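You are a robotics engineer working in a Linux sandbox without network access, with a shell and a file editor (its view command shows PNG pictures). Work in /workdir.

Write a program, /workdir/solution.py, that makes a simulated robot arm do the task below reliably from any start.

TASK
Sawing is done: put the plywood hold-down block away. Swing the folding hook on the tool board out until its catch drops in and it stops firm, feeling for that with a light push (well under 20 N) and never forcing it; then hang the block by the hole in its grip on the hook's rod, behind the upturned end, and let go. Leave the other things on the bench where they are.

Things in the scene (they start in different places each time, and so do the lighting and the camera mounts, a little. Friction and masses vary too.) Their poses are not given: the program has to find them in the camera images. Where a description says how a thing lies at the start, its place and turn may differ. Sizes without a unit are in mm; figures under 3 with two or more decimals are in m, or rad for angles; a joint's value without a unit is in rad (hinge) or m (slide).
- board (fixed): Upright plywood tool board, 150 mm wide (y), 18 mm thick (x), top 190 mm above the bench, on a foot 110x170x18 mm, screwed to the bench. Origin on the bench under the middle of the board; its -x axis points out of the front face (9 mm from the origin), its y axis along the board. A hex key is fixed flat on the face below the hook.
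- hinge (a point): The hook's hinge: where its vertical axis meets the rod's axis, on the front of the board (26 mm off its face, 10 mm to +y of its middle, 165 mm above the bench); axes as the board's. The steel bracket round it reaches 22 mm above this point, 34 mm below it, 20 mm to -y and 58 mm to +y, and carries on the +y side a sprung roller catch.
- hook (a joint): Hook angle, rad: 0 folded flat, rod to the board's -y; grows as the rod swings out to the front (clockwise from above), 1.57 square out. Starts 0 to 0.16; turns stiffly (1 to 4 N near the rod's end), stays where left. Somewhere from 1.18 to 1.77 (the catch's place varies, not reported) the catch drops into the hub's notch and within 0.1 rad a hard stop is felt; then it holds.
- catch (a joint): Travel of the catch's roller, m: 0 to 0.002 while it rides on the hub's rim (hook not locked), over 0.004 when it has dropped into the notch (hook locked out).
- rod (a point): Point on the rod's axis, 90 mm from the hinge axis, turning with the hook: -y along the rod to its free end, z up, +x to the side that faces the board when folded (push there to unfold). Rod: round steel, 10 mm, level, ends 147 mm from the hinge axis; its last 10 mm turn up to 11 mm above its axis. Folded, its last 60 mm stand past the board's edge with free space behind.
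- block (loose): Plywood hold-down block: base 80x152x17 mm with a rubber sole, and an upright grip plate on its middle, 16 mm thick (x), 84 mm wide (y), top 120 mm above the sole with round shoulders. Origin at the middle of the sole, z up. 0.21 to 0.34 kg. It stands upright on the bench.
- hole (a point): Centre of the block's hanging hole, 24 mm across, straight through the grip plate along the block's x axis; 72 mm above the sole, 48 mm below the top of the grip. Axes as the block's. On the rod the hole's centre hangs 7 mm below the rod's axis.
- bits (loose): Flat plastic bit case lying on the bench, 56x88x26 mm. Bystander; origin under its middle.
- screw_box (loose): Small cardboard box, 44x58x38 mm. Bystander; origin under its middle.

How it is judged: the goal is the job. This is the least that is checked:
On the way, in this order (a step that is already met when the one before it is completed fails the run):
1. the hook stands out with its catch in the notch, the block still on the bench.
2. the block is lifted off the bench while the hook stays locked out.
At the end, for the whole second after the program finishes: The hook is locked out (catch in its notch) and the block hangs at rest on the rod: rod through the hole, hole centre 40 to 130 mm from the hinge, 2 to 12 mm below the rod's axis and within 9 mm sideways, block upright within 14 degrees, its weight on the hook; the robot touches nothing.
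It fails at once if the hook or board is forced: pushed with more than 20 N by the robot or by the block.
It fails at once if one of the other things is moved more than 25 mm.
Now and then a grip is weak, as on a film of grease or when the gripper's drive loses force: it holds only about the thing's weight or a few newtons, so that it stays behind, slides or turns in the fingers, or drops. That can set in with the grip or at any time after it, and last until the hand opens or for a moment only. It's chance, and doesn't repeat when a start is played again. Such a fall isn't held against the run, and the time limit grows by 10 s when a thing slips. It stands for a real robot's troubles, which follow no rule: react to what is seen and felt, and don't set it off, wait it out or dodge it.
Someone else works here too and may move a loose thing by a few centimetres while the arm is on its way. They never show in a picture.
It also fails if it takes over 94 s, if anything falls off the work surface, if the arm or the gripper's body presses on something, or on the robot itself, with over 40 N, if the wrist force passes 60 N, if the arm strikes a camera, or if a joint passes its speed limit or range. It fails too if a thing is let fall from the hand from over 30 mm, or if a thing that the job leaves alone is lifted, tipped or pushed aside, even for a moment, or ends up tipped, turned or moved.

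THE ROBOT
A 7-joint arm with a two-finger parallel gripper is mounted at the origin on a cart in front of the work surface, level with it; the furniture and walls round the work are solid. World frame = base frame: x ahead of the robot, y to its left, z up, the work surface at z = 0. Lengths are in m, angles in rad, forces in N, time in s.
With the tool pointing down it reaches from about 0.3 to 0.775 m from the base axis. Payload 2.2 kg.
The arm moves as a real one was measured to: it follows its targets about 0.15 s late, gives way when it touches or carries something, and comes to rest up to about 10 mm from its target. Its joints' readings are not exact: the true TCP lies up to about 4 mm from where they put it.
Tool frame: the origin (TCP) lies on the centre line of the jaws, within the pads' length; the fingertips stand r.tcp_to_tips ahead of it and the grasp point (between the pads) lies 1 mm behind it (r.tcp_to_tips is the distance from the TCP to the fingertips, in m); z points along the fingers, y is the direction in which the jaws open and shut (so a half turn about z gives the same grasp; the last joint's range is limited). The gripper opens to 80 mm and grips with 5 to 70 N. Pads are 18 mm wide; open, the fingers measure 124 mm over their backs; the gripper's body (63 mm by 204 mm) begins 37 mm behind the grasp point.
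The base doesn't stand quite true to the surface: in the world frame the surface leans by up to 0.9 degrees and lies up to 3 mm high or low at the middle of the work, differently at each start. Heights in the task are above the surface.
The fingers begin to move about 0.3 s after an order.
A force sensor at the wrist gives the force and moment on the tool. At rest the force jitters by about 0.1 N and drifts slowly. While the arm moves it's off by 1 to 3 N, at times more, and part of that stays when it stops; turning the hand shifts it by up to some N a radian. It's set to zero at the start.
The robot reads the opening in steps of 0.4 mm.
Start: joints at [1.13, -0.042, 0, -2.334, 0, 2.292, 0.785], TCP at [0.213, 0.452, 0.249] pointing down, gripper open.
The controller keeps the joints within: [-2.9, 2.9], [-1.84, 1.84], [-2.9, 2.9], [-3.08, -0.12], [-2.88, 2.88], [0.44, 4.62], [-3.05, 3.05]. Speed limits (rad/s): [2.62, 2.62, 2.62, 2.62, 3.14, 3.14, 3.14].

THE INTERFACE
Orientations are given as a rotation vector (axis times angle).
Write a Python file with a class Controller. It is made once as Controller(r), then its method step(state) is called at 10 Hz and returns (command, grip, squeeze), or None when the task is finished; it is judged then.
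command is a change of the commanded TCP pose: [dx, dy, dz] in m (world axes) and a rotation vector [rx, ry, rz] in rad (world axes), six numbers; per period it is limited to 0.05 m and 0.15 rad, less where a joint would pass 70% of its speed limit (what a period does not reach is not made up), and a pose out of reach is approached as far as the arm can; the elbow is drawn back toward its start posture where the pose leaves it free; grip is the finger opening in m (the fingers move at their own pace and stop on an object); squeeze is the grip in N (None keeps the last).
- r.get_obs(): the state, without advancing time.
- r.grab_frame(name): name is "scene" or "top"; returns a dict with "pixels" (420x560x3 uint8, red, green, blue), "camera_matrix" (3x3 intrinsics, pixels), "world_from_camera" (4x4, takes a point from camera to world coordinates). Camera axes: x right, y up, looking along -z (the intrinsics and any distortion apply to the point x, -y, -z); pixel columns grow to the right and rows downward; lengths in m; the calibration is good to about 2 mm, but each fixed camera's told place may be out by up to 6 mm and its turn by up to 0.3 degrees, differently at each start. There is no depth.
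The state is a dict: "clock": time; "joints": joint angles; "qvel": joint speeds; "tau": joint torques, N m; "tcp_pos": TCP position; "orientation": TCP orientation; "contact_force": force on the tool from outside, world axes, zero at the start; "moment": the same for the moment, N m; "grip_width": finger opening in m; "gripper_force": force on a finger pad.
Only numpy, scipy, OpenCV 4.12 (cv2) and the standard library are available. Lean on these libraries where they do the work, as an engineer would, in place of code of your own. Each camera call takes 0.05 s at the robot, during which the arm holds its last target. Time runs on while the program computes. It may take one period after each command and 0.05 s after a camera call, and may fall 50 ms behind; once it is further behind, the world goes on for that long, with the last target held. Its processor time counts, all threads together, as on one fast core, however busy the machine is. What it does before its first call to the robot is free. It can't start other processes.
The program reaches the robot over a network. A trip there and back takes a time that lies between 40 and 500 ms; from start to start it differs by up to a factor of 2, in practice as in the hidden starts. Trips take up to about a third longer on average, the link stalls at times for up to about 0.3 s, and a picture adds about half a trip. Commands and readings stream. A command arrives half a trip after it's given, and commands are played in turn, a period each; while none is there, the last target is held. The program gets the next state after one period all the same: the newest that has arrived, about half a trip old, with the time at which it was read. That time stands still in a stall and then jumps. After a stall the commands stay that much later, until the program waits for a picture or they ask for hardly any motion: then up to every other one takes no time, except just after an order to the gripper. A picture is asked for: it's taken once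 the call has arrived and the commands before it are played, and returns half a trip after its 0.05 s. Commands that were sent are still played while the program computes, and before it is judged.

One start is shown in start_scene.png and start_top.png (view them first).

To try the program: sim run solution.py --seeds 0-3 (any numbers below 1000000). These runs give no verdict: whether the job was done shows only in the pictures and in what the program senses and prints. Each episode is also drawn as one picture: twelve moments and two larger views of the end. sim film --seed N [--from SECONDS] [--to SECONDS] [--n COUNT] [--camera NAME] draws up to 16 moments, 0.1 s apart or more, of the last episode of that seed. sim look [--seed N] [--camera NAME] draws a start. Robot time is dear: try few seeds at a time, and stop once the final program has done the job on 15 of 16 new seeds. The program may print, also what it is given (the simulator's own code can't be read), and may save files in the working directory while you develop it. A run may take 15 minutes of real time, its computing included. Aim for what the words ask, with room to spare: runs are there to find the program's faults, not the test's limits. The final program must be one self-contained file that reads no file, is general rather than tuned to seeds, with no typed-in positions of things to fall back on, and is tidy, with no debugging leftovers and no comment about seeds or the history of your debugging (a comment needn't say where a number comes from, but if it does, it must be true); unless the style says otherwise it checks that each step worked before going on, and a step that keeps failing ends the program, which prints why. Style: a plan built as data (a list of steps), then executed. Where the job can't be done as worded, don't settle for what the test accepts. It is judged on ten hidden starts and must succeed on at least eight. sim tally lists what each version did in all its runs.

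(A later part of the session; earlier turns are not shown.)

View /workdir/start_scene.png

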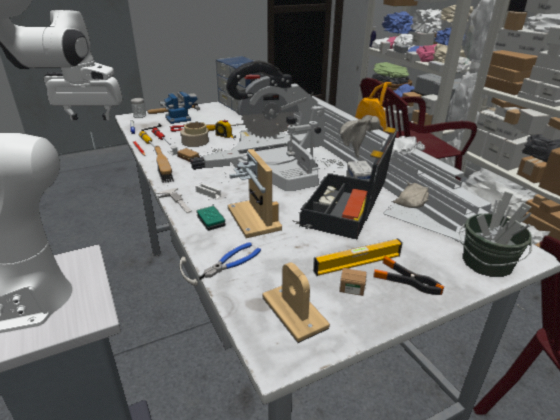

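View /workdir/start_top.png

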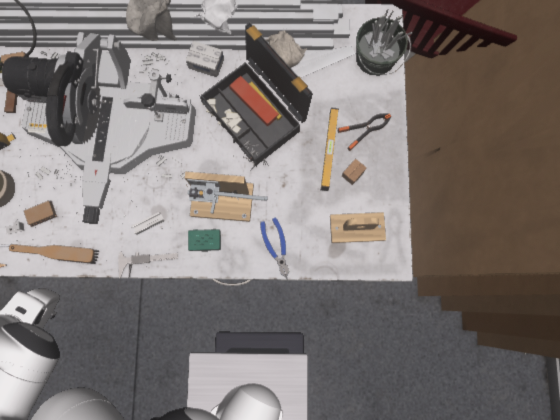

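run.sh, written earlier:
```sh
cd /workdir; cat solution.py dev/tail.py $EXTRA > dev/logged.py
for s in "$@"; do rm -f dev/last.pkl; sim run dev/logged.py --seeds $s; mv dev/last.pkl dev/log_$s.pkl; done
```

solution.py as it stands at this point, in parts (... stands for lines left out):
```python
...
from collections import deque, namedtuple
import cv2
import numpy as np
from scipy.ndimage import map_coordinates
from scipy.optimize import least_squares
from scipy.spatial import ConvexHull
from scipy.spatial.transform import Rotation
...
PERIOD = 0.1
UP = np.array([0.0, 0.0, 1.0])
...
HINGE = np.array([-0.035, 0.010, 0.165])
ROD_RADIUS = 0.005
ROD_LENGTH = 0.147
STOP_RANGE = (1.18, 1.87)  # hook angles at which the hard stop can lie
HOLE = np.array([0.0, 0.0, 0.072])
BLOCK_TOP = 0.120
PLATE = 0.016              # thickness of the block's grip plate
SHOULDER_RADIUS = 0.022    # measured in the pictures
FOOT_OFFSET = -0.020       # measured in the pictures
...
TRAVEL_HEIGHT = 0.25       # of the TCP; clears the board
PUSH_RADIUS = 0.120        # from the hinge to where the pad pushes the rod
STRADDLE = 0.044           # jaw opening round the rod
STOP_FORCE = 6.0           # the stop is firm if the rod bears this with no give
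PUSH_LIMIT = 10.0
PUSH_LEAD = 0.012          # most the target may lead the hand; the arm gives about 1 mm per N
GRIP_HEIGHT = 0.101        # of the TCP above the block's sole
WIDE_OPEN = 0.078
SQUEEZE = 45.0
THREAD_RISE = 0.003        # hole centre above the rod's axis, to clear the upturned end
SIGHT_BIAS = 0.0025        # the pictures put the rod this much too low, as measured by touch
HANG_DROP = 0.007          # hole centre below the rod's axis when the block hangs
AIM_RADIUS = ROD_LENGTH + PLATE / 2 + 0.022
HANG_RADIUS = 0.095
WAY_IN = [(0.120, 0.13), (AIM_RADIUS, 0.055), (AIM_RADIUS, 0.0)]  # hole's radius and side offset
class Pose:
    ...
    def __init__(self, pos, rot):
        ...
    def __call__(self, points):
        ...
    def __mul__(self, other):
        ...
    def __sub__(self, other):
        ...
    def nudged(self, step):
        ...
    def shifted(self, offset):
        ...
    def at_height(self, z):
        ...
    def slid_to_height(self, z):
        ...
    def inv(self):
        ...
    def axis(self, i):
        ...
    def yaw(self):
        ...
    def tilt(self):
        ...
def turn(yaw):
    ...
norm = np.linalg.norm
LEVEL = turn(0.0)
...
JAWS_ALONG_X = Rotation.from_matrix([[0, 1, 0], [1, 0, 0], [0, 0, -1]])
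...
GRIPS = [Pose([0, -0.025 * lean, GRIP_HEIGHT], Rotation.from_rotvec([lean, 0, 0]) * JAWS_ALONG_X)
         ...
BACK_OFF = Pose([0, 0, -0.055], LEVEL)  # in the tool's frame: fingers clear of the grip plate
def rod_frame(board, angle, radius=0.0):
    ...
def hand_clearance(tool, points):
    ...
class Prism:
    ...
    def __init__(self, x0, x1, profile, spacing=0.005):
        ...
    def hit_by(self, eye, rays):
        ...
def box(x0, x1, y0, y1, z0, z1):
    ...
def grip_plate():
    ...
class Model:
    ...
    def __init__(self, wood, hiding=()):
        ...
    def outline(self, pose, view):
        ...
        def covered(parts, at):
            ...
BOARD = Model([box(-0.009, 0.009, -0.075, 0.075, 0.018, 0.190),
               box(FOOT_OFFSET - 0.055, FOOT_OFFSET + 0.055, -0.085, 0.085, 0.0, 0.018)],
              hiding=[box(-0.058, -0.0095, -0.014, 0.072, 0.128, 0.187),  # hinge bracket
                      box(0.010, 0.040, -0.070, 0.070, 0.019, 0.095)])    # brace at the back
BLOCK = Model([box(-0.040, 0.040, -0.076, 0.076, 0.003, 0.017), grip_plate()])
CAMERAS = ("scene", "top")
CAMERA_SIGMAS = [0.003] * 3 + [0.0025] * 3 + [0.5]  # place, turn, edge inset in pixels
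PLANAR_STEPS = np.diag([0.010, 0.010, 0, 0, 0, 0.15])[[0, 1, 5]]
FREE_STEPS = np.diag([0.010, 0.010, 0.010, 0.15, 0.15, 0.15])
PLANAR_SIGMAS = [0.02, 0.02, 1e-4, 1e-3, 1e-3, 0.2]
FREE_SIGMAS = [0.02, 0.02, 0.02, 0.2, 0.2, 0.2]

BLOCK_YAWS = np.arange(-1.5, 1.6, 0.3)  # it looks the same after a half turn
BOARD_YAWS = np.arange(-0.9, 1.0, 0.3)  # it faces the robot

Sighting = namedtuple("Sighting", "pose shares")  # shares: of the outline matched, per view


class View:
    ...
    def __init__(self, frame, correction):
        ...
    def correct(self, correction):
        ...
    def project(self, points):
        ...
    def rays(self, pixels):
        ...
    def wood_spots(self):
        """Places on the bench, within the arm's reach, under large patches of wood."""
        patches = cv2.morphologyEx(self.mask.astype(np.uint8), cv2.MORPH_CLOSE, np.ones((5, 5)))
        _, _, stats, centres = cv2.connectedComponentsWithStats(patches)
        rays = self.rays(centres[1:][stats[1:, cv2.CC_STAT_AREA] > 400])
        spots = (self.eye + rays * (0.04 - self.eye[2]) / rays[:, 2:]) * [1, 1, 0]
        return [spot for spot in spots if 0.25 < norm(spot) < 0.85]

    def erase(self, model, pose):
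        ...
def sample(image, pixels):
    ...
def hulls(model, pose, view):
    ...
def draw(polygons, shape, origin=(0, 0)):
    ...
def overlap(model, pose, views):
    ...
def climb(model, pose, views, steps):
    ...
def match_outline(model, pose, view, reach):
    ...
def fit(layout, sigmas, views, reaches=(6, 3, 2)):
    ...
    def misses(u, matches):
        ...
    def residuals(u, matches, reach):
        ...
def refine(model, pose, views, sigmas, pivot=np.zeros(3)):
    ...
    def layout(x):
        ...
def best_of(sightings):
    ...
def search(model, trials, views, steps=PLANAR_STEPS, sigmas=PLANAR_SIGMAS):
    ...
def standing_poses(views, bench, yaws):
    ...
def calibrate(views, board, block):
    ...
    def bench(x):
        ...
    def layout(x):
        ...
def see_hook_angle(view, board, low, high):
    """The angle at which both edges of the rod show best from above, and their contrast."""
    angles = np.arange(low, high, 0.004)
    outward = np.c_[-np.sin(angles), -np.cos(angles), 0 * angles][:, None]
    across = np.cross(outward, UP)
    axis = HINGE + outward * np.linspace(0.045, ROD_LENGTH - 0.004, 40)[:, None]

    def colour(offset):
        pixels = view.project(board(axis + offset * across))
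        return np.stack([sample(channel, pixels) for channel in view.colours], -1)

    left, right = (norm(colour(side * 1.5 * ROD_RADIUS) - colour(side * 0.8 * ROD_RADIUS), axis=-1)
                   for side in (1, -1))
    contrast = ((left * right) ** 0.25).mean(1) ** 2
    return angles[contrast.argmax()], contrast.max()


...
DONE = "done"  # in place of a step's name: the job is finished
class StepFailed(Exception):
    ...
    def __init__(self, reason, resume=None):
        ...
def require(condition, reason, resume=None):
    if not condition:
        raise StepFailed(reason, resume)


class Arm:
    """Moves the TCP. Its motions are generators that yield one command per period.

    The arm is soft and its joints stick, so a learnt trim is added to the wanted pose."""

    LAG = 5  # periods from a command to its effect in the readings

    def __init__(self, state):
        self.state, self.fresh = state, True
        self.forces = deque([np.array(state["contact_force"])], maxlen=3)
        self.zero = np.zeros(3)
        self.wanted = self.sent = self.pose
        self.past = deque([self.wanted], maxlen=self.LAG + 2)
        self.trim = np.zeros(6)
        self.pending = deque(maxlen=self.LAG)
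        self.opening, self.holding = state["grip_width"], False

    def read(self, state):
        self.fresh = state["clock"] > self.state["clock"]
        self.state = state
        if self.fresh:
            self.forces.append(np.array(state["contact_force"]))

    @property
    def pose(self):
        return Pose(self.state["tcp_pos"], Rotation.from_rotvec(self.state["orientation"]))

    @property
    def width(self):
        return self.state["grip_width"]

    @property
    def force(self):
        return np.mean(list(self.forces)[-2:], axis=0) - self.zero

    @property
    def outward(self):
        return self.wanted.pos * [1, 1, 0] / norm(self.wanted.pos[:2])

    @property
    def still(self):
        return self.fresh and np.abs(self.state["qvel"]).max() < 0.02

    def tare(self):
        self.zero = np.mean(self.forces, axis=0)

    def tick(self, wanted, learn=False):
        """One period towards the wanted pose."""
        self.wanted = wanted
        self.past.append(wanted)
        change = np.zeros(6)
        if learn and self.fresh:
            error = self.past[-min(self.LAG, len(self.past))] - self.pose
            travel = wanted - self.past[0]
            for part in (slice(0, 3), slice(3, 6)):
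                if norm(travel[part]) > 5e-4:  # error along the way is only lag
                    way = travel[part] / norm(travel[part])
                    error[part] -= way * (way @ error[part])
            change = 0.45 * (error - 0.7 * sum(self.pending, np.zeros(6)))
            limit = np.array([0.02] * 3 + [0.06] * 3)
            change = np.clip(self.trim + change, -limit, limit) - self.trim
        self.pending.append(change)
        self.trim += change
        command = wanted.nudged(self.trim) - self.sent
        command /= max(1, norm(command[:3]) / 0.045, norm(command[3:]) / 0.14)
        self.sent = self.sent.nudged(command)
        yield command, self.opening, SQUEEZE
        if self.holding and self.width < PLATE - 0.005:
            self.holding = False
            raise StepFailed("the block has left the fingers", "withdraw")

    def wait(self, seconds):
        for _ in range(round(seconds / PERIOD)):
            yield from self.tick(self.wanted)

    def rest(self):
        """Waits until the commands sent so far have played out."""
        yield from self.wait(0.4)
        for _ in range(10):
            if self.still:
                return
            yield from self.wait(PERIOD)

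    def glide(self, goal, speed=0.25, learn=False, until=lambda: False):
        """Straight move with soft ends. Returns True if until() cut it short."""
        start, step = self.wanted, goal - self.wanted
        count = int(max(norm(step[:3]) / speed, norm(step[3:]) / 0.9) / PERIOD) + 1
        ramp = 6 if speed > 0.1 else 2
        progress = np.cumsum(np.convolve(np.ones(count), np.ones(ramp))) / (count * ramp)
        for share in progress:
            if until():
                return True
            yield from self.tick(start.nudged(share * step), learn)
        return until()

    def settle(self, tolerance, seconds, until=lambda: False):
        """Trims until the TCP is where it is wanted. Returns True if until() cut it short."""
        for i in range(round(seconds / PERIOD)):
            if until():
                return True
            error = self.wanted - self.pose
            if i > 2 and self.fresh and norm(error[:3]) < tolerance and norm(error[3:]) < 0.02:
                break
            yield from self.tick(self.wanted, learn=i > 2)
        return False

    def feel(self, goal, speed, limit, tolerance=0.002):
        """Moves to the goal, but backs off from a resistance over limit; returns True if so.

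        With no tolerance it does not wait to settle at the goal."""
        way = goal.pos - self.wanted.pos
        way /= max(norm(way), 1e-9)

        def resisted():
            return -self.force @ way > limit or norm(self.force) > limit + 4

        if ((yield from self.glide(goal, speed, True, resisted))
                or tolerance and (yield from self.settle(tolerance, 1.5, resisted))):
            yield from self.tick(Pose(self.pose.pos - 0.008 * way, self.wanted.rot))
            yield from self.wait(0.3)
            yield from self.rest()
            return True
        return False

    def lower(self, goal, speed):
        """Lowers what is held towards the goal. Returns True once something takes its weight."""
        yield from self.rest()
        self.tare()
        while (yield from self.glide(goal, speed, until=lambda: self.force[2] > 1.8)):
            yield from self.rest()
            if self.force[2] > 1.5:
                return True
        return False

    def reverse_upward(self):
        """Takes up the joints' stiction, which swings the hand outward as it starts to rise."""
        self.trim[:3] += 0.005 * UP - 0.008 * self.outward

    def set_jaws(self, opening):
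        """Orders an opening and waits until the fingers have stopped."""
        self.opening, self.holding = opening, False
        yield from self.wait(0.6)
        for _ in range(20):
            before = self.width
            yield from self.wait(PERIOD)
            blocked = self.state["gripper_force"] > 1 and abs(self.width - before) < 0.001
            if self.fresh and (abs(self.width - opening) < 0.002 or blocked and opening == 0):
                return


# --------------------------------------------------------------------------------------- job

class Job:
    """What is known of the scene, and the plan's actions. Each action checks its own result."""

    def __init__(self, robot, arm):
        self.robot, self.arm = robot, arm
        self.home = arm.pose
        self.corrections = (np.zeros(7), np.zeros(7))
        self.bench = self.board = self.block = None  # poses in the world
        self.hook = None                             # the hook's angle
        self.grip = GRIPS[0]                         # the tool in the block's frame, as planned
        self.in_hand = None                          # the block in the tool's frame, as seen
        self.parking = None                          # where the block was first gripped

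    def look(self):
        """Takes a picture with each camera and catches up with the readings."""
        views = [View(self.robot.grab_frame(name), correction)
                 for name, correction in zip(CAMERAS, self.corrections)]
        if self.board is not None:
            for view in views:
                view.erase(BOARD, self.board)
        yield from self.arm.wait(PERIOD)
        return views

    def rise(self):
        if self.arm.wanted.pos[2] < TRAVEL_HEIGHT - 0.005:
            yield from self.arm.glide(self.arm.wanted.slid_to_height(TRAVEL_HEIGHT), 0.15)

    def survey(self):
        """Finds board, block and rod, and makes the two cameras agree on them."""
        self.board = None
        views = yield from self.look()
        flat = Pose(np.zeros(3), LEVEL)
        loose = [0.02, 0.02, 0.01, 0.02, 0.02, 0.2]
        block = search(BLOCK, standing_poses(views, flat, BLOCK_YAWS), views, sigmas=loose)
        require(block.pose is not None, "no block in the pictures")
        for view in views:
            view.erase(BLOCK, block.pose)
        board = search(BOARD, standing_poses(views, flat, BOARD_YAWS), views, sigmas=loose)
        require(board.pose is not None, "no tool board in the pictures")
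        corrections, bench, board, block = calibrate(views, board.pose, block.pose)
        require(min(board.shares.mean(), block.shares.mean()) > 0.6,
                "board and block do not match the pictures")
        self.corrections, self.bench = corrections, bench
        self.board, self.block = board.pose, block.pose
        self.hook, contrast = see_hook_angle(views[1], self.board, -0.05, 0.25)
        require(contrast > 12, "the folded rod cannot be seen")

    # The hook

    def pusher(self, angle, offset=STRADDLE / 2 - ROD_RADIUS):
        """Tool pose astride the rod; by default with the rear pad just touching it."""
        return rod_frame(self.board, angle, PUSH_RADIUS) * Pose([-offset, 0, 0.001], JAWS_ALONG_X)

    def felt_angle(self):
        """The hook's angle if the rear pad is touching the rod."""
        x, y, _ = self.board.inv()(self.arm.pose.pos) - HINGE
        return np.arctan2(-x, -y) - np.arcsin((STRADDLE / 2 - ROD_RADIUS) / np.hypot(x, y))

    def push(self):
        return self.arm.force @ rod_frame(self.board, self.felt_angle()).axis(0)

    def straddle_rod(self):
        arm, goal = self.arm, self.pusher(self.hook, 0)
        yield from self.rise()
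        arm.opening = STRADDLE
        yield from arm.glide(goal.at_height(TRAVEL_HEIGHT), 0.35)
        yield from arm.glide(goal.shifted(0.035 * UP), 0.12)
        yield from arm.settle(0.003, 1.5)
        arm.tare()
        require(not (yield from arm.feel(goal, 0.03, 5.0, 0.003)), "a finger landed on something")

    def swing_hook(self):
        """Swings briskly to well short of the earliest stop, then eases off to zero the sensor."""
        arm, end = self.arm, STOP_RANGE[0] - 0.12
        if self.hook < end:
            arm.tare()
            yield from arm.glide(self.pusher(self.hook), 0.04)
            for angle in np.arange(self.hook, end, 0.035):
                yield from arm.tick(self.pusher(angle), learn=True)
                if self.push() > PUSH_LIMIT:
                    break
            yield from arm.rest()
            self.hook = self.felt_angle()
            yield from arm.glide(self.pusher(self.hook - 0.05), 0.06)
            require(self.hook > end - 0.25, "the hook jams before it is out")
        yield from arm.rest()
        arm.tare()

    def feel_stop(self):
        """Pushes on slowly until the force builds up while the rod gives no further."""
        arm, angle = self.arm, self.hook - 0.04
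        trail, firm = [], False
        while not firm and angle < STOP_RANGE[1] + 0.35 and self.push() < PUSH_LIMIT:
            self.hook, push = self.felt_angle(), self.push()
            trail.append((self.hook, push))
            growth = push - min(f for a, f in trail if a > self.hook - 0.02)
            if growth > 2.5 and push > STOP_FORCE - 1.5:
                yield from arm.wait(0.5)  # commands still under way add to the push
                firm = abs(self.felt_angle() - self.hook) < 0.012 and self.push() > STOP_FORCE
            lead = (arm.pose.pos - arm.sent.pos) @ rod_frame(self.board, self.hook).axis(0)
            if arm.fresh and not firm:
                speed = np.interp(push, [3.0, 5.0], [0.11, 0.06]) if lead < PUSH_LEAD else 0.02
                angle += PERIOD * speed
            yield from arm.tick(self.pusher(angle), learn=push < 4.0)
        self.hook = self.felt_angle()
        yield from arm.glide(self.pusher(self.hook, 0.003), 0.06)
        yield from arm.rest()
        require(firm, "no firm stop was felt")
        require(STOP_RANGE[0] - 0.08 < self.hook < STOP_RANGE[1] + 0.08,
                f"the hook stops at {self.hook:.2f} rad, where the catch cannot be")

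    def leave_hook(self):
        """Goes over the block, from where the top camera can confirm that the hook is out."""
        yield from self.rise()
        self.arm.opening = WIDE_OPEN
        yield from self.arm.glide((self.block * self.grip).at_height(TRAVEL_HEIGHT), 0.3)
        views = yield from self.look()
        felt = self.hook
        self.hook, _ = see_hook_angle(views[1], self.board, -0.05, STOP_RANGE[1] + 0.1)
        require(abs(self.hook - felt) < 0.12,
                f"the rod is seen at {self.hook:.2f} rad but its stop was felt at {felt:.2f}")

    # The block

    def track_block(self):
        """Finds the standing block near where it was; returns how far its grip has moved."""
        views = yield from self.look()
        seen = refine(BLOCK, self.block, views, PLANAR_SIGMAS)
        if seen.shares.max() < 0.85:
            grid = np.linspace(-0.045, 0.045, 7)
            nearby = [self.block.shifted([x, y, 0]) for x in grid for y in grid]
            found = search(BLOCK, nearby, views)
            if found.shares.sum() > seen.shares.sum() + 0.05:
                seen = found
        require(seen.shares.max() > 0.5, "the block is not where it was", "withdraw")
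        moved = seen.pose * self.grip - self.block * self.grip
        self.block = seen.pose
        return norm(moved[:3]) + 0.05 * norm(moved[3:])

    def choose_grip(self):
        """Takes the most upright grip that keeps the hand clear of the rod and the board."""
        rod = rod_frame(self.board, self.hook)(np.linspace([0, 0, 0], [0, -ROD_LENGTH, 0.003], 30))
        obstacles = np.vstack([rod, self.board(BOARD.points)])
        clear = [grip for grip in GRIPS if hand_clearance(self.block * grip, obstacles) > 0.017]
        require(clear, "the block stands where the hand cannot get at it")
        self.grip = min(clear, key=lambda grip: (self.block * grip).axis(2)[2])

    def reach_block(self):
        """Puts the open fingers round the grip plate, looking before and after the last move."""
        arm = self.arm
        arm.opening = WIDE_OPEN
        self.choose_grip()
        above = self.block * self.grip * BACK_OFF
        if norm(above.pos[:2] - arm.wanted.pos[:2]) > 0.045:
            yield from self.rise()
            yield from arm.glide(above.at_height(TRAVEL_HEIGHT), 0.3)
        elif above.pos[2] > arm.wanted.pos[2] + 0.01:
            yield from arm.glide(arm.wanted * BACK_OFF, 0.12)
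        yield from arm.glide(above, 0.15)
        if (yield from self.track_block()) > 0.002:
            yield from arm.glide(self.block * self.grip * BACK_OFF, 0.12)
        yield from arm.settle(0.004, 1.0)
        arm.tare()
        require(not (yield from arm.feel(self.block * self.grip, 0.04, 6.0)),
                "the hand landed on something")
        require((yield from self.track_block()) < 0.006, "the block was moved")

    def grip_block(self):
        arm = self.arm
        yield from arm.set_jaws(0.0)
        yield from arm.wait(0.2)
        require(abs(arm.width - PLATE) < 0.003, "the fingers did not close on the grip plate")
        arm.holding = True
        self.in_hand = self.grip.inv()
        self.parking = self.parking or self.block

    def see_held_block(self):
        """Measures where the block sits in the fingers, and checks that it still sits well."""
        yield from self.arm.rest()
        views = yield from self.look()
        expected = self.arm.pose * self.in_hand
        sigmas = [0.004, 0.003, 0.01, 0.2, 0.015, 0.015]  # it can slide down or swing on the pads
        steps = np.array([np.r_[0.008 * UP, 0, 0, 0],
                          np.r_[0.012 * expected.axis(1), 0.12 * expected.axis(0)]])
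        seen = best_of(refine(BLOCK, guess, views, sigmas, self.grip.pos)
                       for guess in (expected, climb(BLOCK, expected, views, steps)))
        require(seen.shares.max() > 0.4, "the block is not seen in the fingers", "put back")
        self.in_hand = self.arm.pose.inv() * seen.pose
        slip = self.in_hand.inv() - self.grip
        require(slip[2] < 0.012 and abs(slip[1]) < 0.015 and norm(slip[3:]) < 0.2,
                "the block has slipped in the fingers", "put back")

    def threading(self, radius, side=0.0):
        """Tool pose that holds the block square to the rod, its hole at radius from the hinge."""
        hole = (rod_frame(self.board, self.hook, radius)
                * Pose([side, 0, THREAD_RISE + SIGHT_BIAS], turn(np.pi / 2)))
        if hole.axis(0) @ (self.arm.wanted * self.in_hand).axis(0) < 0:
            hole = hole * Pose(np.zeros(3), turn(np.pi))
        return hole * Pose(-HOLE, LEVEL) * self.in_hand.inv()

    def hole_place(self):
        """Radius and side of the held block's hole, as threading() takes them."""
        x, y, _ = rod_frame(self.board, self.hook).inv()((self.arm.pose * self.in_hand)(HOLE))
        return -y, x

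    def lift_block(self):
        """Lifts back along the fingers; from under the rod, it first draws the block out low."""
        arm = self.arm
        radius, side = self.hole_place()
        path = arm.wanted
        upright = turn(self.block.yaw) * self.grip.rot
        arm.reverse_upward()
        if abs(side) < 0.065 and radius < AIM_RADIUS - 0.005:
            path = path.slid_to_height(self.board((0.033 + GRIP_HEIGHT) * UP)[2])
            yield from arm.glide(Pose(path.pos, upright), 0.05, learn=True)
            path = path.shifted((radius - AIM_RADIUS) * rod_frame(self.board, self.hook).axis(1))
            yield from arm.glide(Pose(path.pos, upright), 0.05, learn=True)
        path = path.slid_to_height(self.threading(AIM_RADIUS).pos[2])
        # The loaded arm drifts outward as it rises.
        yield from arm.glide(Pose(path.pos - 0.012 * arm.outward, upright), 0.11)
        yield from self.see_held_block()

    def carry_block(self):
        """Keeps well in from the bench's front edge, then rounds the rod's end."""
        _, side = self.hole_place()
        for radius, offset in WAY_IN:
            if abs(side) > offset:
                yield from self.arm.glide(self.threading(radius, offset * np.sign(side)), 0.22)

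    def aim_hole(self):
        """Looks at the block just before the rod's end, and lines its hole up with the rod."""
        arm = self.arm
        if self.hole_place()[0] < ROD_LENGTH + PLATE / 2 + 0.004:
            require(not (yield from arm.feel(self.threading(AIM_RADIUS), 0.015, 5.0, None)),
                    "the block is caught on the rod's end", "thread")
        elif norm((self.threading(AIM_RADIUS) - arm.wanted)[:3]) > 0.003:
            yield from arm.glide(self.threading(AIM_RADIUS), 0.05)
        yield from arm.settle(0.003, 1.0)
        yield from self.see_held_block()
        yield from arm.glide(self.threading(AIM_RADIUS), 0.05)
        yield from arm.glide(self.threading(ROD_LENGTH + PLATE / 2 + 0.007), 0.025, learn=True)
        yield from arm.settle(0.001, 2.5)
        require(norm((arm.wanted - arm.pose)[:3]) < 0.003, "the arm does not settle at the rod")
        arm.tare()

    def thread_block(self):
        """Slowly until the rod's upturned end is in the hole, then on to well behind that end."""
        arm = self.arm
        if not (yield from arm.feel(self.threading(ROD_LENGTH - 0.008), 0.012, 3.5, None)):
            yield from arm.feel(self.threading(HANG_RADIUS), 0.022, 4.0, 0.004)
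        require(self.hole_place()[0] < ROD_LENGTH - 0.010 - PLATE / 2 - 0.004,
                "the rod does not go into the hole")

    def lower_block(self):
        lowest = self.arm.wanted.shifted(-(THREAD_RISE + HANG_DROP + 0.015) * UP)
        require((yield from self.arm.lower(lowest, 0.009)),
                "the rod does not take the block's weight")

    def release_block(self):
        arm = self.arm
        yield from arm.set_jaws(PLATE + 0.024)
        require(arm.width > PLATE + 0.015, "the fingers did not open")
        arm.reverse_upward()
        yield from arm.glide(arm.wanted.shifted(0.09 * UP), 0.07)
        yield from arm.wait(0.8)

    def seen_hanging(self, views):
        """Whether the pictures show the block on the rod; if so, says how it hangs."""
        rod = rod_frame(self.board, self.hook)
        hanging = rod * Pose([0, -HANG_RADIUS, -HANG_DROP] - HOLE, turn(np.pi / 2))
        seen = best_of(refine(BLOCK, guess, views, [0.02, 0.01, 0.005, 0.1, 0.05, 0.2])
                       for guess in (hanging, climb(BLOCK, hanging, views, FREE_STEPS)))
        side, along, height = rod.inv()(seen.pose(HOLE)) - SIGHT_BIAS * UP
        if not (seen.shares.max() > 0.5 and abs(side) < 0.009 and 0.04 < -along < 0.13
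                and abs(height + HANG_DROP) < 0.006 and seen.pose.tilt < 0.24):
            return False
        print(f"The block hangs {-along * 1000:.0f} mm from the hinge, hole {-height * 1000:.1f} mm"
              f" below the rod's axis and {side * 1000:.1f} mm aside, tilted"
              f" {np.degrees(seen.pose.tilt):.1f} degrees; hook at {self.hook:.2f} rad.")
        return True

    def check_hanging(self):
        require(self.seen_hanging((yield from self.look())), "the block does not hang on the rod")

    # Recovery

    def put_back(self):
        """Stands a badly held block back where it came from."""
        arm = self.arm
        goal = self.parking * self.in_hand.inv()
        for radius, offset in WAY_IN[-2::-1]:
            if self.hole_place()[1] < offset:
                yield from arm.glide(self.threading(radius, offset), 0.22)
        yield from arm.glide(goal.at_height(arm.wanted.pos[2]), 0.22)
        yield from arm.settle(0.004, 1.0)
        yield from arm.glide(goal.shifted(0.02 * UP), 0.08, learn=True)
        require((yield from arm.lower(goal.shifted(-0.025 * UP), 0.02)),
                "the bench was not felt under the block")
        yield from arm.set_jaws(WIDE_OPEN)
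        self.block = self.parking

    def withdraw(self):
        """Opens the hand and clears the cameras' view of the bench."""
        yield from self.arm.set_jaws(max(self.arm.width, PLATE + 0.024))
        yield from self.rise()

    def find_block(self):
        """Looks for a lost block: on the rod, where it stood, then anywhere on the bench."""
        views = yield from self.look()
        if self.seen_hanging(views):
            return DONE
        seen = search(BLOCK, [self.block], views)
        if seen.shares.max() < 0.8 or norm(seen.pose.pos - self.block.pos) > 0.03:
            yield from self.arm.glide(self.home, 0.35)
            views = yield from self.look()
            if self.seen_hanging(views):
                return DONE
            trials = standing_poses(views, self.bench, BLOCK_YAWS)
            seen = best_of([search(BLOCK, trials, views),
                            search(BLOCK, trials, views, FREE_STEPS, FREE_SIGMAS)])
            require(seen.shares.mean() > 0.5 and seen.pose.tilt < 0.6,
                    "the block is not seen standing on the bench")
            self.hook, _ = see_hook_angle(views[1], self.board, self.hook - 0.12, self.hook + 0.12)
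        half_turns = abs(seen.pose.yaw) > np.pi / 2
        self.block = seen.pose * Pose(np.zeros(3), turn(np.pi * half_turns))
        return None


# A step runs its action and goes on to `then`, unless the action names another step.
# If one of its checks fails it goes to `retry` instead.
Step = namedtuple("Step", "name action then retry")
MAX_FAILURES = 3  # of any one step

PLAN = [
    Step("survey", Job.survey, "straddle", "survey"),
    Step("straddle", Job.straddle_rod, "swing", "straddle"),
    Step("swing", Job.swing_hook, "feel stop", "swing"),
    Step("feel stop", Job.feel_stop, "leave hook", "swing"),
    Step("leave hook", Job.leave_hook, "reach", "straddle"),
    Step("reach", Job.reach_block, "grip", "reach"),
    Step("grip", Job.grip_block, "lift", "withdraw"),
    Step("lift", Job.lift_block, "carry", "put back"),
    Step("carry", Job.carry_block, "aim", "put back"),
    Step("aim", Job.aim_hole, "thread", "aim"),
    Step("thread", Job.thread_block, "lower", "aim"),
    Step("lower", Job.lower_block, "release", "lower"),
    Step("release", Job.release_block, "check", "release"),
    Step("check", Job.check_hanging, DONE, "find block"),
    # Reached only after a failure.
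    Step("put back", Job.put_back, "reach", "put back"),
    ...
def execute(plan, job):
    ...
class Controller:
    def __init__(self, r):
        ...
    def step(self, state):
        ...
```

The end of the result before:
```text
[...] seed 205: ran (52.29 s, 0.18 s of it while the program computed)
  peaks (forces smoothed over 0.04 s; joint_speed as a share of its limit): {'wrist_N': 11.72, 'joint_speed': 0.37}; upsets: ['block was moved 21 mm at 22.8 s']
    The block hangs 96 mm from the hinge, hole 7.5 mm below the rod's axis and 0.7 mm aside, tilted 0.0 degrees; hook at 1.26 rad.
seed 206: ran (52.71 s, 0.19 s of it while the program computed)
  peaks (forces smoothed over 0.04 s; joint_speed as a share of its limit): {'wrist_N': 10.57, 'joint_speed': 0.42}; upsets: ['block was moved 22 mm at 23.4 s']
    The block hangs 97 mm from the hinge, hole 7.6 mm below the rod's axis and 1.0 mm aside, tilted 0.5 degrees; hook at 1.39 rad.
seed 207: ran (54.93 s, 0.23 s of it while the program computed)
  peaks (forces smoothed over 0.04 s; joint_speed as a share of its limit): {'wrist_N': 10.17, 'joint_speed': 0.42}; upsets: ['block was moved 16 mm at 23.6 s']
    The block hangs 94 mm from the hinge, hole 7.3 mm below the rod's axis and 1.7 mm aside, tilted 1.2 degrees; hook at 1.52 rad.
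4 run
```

```bash
cd /workdir; for r in 208-211 212-215; do sim run solution.py --seeds $r | grep -v 'drawn\|printed'; done; sim tally | tail -4; python3 - <<'E'
import cv2,glob,numpy as np
T=[]
for s in range(200,216):
    im=cv2.imread(glob.glob(f'/workdir/pics/film_*_{s}.png')[0])[675:,600:][110:300,170:400]
    im=cv2.resize(im,None,fx=2,fy=2,interpolation=cv2.INTER_CUBIC); cv2.putText(im,str(s),(5,22),0,.7,(0,255,255),2); T.append(im)
cv2.imwrite('/workdir/dev/c.png',np.vstack([np.hstack(T[i:i+4]) for i in range(0,16,4)]))
E
```

View /workdir/dev/c.png

```text
seed 208: ran (50.62 s, 0.21 s of it while the program computed)
  peaks (forces smoothed over 0.04 s; joint_speed as a share of its limit): {'wrist_N': 11.28, 'joint_speed': 0.42}
    The block hangs 95 mm from the hinge, hole 7.5 mm below the rod's axis and -0.3 mm aside, tilted 0.6 degrees; hook at 1.32 rad.
seed 209: ran (63.26 s, 0.23 s of it while the program computed)
  peaks (forces smoothed over 0.04 s; joint_speed as a share of its limit): {'wrist_N': 13.16, 'joint_speed': 0.43}
    31.1 s, step 'lift': the block has left the fingers
    The block hangs 96 mm from the hinge, hole 7.0 mm below the rod's axis and 1.1 mm aside, tilted 1.0 degrees; hook at 1.39 rad.
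seed 210: ran (44.85 s, 0.26 s of it while the program computed)
  peaks (forces smoothed over 0.04 s; joint_speed as a share of its limit): {'wrist_N': 18.21, 'joint_speed': 0.36}; upsets: ['block was moved 23 mm at 8.0 s']
    26.9 s, step 'leave hook': the rod is seen at 1.54 rad but its stop was felt at 1.73
    33.6 s, step 'straddle': a finger landed on something
    38.5 s, step 'straddle': a finger landed on something
    43.4 s, step 'straddle': a finger landed on something
    Giving up: step 'straddle' keeps failing.
seed 211: ran (53.21 s, 0.18 s of it while the program computed)
  peaks (forces smoothed over 0.04 s; joint_speed as a share of its limit): {'wrist_N': 12.59, 'joint_speed': 0.43}; upsets: ['block was moved 22 mm at 22.7 s']
    The block hangs 98 mm from the hinge, hole 6.9 mm below the rod's axis and 1.5 mm aside, tilted 0.3 degrees; hook at 1.25 rad.
4 run
seed 212: ran (55.77 s, 0.19 s of it while the program computed)
  peaks (forces smoothed over 0.04 s; joint_speed as a share of its limit): {'wrist_N': 8.72, 'joint_speed': 0.45}
    The block hangs 96 mm from the hinge, hole 8.0 mm below the rod's axis and 0.7 mm aside, tilted 0.3 degrees; hook at 1.67 rad.
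seed 213: ran (53.55 s, 0.19 s of it while the program computed)
  peaks (forces smoothed over 0.04 s; joint_speed as a share of its limit): {'wrist_N': 9.35, 'joint_speed': 0.41}
    The block hangs 98 mm from the hinge, hole 7.7 mm below the rod's axis and 1.0 mm aside, tilted 0.5 degrees; hook at 1.53 rad.
seed 214: ran (52.11 s, 0.17 s of it while the program computed)
  peaks (forces smoothed over 0.04 s; joint_speed as a share of its limit): {'wrist_N': 11.21, 'joint_speed': 0.39}; upsets: ['block was moved 24 mm at 21.7 s']
    The block hangs 96 mm from the hinge, hole 7.8 mm below the rod's axis and 1.4 mm aside, tilted 0.6 degrees; hook at 1.34 rad.
seed 215: ran (3.5 s, 0.77 s of it while the program computed)
  peaks (forces smoothed over 0.04 s; joint_speed as a share of its limit): {'wrist_N': 0.03, 'joint_speed': 0.0}
    0.4 s, step 'survey': board and block do not match the pictures
    1.2 s, step 'survey': board and block do not match the pictures
    1.9 s, step 'survey': board and block do not match the pictures
    Giving up: step 'survey' keeps failing.
4 run
version 13, solution.py: 8 runs, on seeds 100-107; peak wrist force 15 N, highest fall 0 mm, largest shift of a thing to be left alone 0 mm
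version 14, dev/logged.py: 1 runs, on seeds 101; peak wrist force 15 N, highest fall 0 mm, largest shift of a thing to be left alone 0 mm
version 15, dev/logged.py: 2 runs, on seeds 10,101; peak wrist force 12 N, highest fall 0 mm, largest shift of a thing to be left alone 0 mm
version 16, solution.py as it stands: 16 runs, on seeds 200-215; peak wrist force 18 N, highest fall 0 mm, largest shift of a thing to be left alone 0 mm
```

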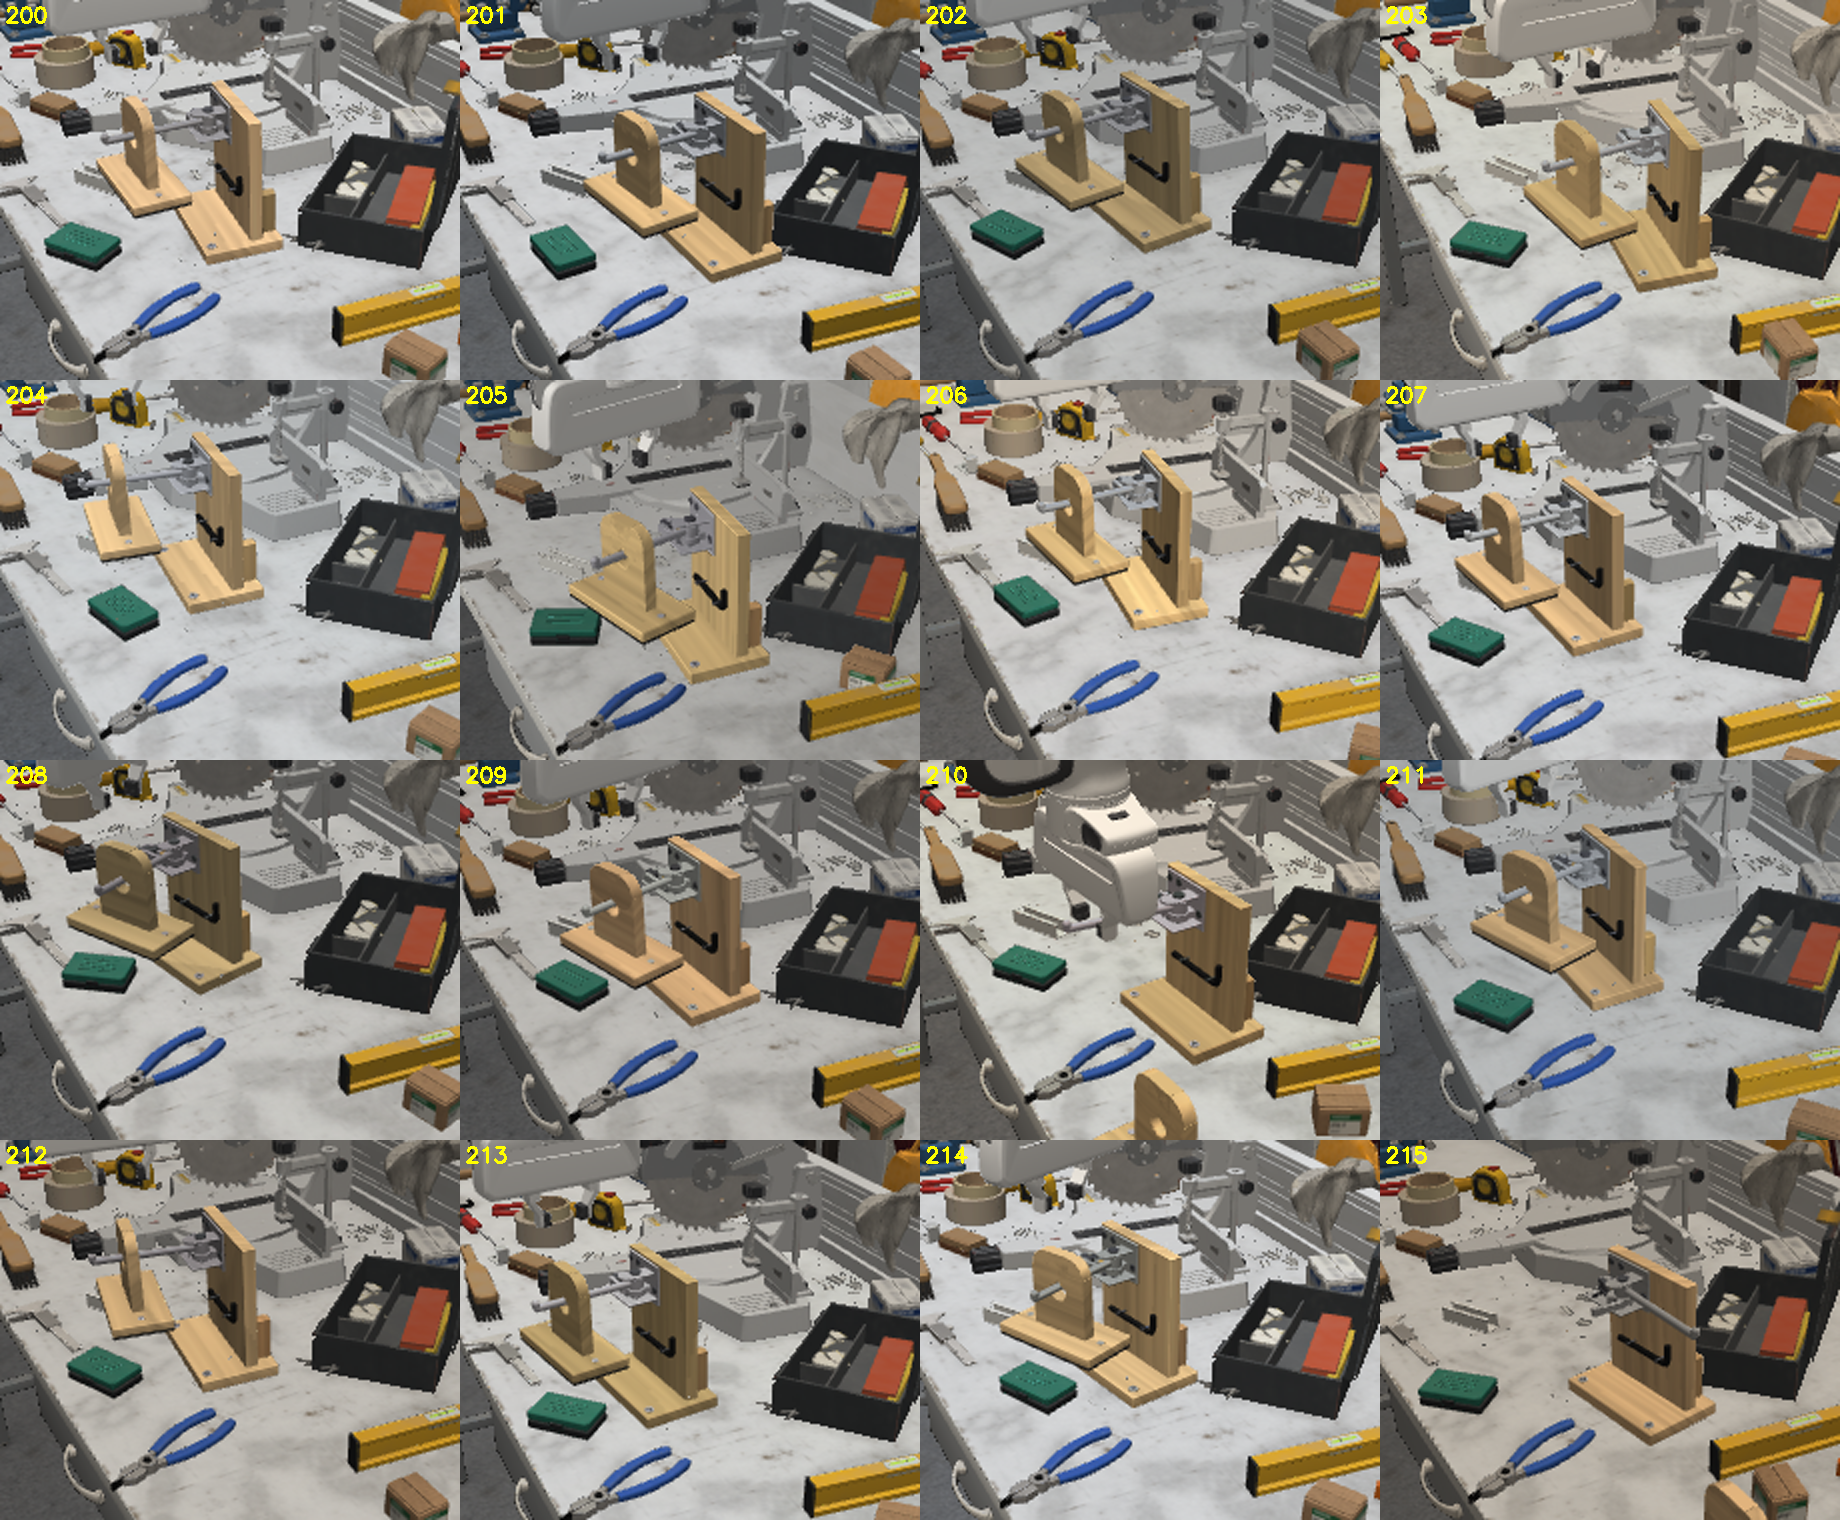

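```bash
cd /workdir; cat > dev/inj.py <<'E'

PLAN=[s._replace(then=DONE,retry=DONE) if s.name=='leave hook' else s for s in PLAN]
E
EXTRA=dev/inj.py bash dev/run.sh 210 215 | grep -v drawn; cat > dev/t7.py <<'E'
import sys,pickle; sys.path.insert(0,'.')
from solution import *
T=[]
for k,sel in ((210,slice(-2,None)),(215,slice(0,2))):
    L=pickle.load(open(f'dev/log_{k}.pkl','rb'))
    row=[]
    for (i,s,n,f),c in zip(L['frames'][sel],L['corr']):
        v=View(f,c); z=lambda p:cv2.resize(p[120:350,160:390],None,fx=2,fy=2,interpolation=cv2.INTER_CUBIC)
        row+=[z(f['pixels']),z(np.dstack([v.wood*500]*2+[v.mask*255]).astype(np.uint8))]
    T.append(np.hstack(row))
cv2.imwrite('dev/c.png',np.vstack(T)[...,::-1])
E
python3 dev/t7.py
```

View /workdir/dev/c.png

```text
seed 210: ran (27.99 s, 0.32 s of it while the program computed)
  peaks (forces smoothed over 0.04 s; joint_speed as a share of its limit): {'wrist_N': 12.68, 'joint_speed': 0.36}; upsets: ['block was moved 23 mm at 7.9 s']
  printed:
    26.6 s, step 'leave hook': the rod is seen at 1.54 rad but its stop was felt at 1.73
    survey@0.0 straddle@0.4 swing@6.6 feel stop@11.7 leave hook@22.4
1 run
seed 215: ran (3.42 s, 0.68 s of it while the program computed)
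  peaks (forces smoothed over 0.04 s; joint_speed as a share of its limit): {'wrist_N': 0.03, 'joint_speed': 0.0}
  printed:
    0.4 s, step 'survey': board and block do not match the pictures
    1.1 s, step 'survey': board and block do not match the pictures
    1.8 s, step 'survey': board and block do not match the pictures
    Giving up: step 'survey' keeps failing.
    survey@0.0 survey@0.4 survey@1.1
1 run
```

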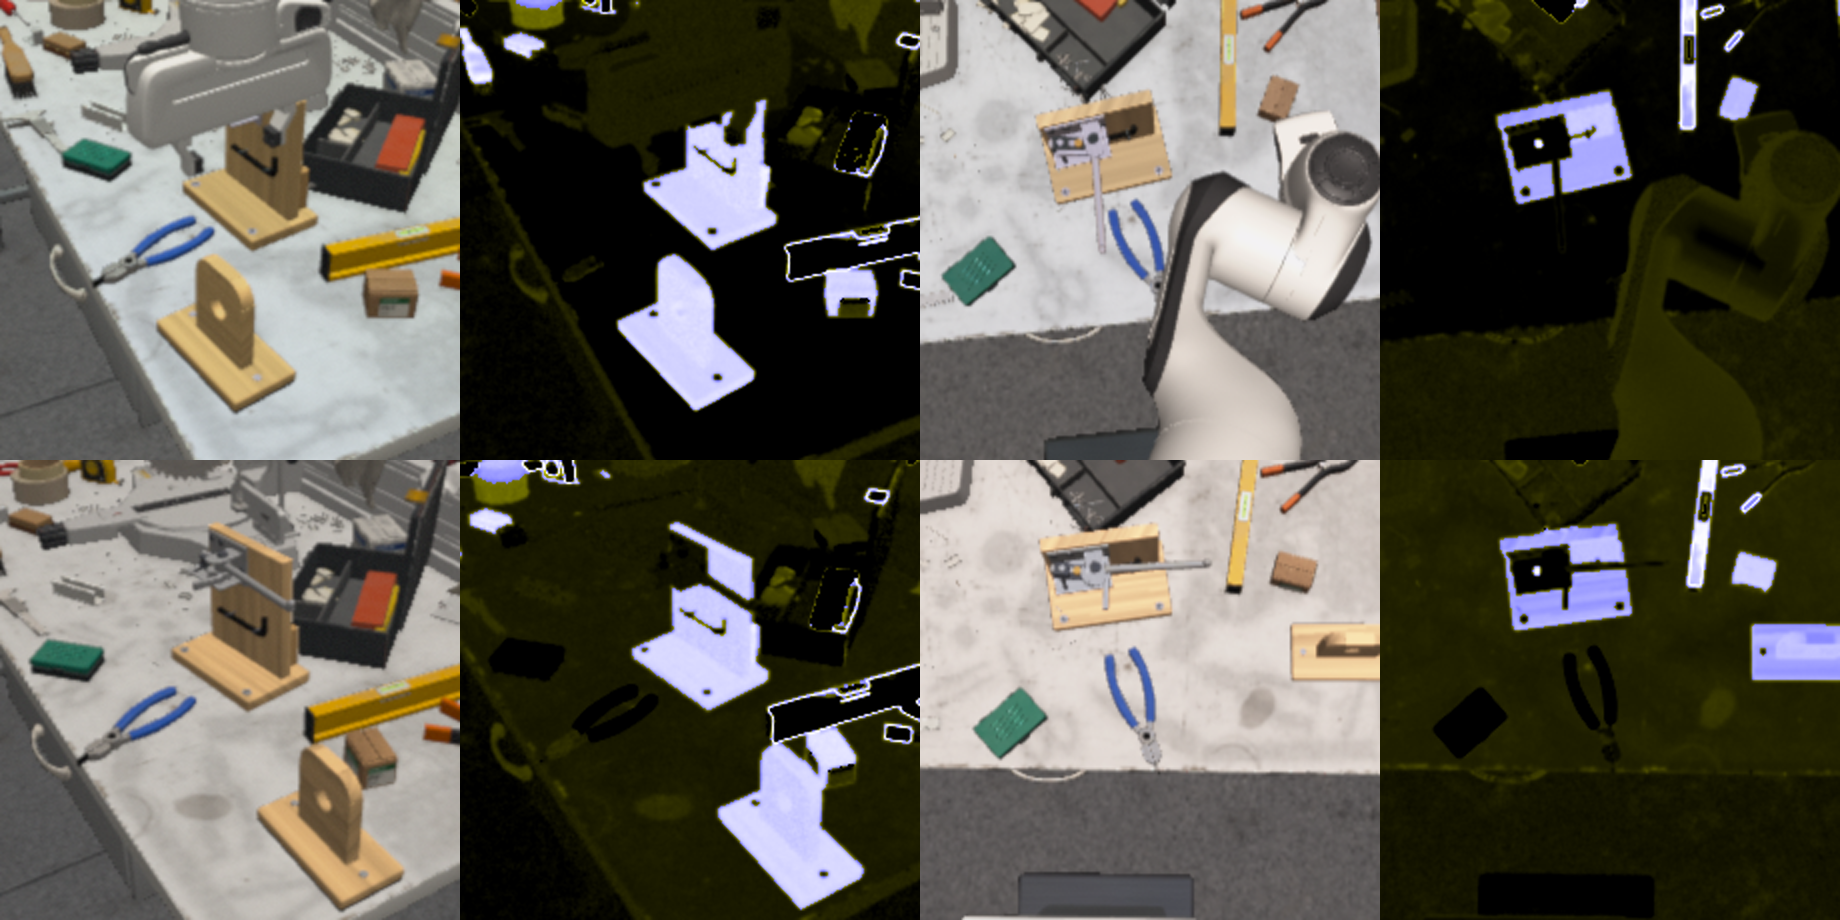

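```bash
cd /workdir; python3 - <<'E'
import pickle,sys
from solution import *
L=pickle.load(open('dev/log_215.pkl','rb'))
for f in L['frames'][:2]: print(np.round(View(f[3],np.zeros(7)).wood_spots(),2))
s=open('solution.py').read()
def rep(a,b,n=1):
    global s
    assert s.count(a)==n,(s.count(a),a)
    s=s.replace(a,b)
i=s.index("        patches = cv2.morph"); j=s.index("        spots = (self.eye")
s=s[:i]+'''        patches = cv2.morphologyEx(self.mask.astype(np.uint8), cv2.MORPH_CLOSE, np.ones((5, 5)))
        # The deepest points of the patches are found even where patches run together.
        depth = cv2.GaussianBlur(cv2.distanceTransform(patches, cv2.DIST_L2, 5), (0, 0), 2)
        deepest = (depth > 6) & (depth == cv2.dilate(depth, np.ones((15, 15))))
        rays = self.rays(cv2.connectedComponentsWithStats(deepest.astype(np.uint8))[3][1:])
'''+s[j:]
rep("""    contrast = ((left * right) ** 0.25).mean(1) ** 2
""","""    # Edges count only so far, and only beside grey, so that bright things below cannot win.
    middle = colour(0.0)
    grey = np.clip(2 - np.ptp(middle, axis=-1) / (0.15 * middle.max(-1) + 1), 0, 1)
    contrast = (grey * (np.minimum(left, 60) * np.minimum(right, 60)) ** 0.25).mean(1) ** 2
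""")
i=s.index("    def leave_hook("); j=s.index("    # The block\n")
s=s[:i]+'''    def leave_hook(self):
        yield from self.rise()
        self.arm.opening = WIDE_OPEN
        yield from self.arm.glide((self.block * self.grip).at_height(TRAVEL_HEIGHT), 0.3)

    def confirm_hook(self):
        """Checks that the rod has stayed where its stop was felt, and measures its angle."""
        views = yield from self.look()
        angle, contrast = see_hook_angle(views[1], self.board, self.hook - 0.13, self.hook + 0.13)
        require(contrast > ROD_CONTRAST and abs(angle - self.hook) < 0.12,
                "the rod is not seen where its stop was felt")
        self.hook = angle

'''+s[j:]
rep("contrast > 12","contrast > ROD_CONTRAST")
rep("""BLOCK_YAWS =""","""ROD_CONTRAST = 11.0  # least edge contrast, in grey levels, that counts as seeing the rod
BLOCK_YAWS =""")
rep("""    def find_block(self):""","""    def stand_off(self):
        \"\"\"Goes back to the start pose, where the arm hides nothing from the cameras.\"\"\"
        yield from self.rise()
        yield from self.arm.glide(self.home, 0.35)

    def find_block(self):""")
rep("""            yield from self.arm.glide(self.home, 0.35)
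            views""","""            yield from self.stand_off()
            views""")
rep("""    Step("leave hook", Job.leave_hook, "reach", "straddle"),
""","""    Step("leave hook", Job.leave_hook, "confirm hook", "leave hook"),
    Step("confirm hook", Job.confirm_hook, "reach", "stand off"),
""")
rep("""    Step("put back",""","""    Step("stand off", Job.stand_off, "confirm hook", "stand off"),
    Step("put back",""")
open('solution.py','w').write(s)
E
cat > dev/t8.py <<'E'
import sys,pickle,time,glob; sys.path.insert(0,'.')
from solution import *
np.set_printoptions(precision=3,suppress=True,linewidth=190)
P=lambda v: Pose(v[:3],Rotation.from_rotvec(v[3:]))
class R:
    def grab_frame(s,n): return d[n]
for p in sorted(glob.glob('dev/log_*.pkl')):
    L=pickle.load(open(p,'rb')); F=L['frames']; d={f[2]:f[3] for f in F[:2]}
    j=Job(R(),Arm(L['t'][0]['st'])); t=time.process_time(); list(j.survey()); t=time.process_time()-t
    v=View(d['top'],j.corrections[1]); o=[*see_hook_angle(v,j.board,-.05,.25),*see_hook_angle(v,j.board,1,2)]
    f=[f for f in F if f[1] in('leave hook','confirm hook')]
    if f:
        v=View(f[1][3],j.corrections[1]); o+=[*see_hook_angle(v,j.board,1,2),L['t'][-1]['hook']]
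    n=[len(View(d[c],np.zeros(7)).wood_spots()) for c in CAMERAS]
    print(p[8:-4],round(t,2),n,j.board.pos[:2],j.block.pos[:2],np.array(o))
E
python3 dev/t8.py
```

```text
[[ 0.65 -0.    0.  ]
 [ 0.56 -0.35  0.  ]]
[[ 0.72 -0.22  0.  ]
 [ 0.61 -0.03  0.  ]
 [ 0.52  0.58  0.  ]
 [ 0.41  0.52  0.  ]]
0 0.36 [4, 7] [0.623 0.065] [ 0.528 -0.334] [ 0.13  37.418  1.444  5.451  1.296 31.611  1.298]
1 0.37 [4, 6] [0.606 0.107] [ 0.448 -0.258] [ 0.05  51.648  1.412  6.67   1.54  45.633  1.538]
10 0.29 [4, 6] [0.572 0.135] [ 0.476 -0.279] [ 0.086 40.232  1.144  5.218  1.588 43.886  1.586]
101 0.37 [4, 6] [0.637 0.02 ] [ 0.515 -0.329] [ 0.054 39.134  1.06   3.017  1.296 32.652  1.298]
11 0.37 [4, 5] [0.599 0.136] [ 0.474 -0.352] [ 0.034 40.011  1.944 12.189  1.268 26.878  1.258]
12 0.37 [4, 6] [0.619 0.101] [ 0.44  -0.283] [ 0.066 35.28   1.348  3.435  1.632 27.304  1.63 ]
13 0.39 [3, 6] [0.648 0.147] [ 0.523 -0.303] [ 0.114 32.623  1.996  6.324  1.252 28.761  1.246]
14 0.31 [6, 6] [0.633 0.025] [ 0.455 -0.206] [ 0.11  40.59   1.192  3.081  1.488 46.967  1.486]
15 0.33 [4, 5] [0.551 0.134] [ 0.484 -0.281] [ 0.122 30.561  1.996  4.948  1.364 34.952  1.358]
16 0.36 [4, 4] [0.612 0.087] [ 0.506 -0.232] [ 0.11  43.32   1.368  4.474  1.748 33.465  1.75 ]
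17 0.37 [3, 6] [ 0.634 -0.013] [ 0.518 -0.309] [ 0.046 39.721  1.336  4.439  1.56  39.138  1.562]
2 0.41 [2, 7] [0.641 0.098] [ 0.571 -0.309] [ 0.09  44.543  1.356  4.012  1.388 38.746  1.366]
210 0.39 [4, 5] [ 0.609 -0.03 ] [ 0.451 -0.265] [ 0.034 30.038  1.444  9.445  1.716 31.706  1.542]
215 0.31 [5, 6] [ 0.636 -0.022] [ 0.522 -0.362] [ 0.09  47.573  1.46   8.824]
3 0.35 [3, 7] [0.611 0.074] [ 0.542 -0.267] [ 0.146 44.587  1.472  4.737  1.456 39.845  1.458]
4 0.37 [3, 8] [0.608 0.101] [ 0.536 -0.341] [ 0.098 40.603  1.096  4.532  1.56  39.109  1.558]
5 0.37 [4, 5] [0.603 0.106] [ 0.484 -0.271] [ 0.102 44.3    1.404  3.929  1.304 40.289  1.302]
6 0.39 [6, 3] [0.573 0.114] [ 0.454 -0.325] [ 0.154 29.156  1.776  4.569  1.44  32.387  1.438]
7 0.33 [3, 6] [0.568 0.093] [ 0.53  -0.323] [ 0.058 45.191  1.056  5.987  1.316 44.96   1.314]
8 0.39 [7, 6] [0.637 0.138] [ 0.566 -0.341] [ 0.106 35.297  1.512  3.365  1.556 28.27   1.538]
9 0.39 [5, 6] [0.638 0.009] [ 0.516 -0.24 ] [ 0.118 42.348  1.432  3.91   1.304 30.058  1.294]
```

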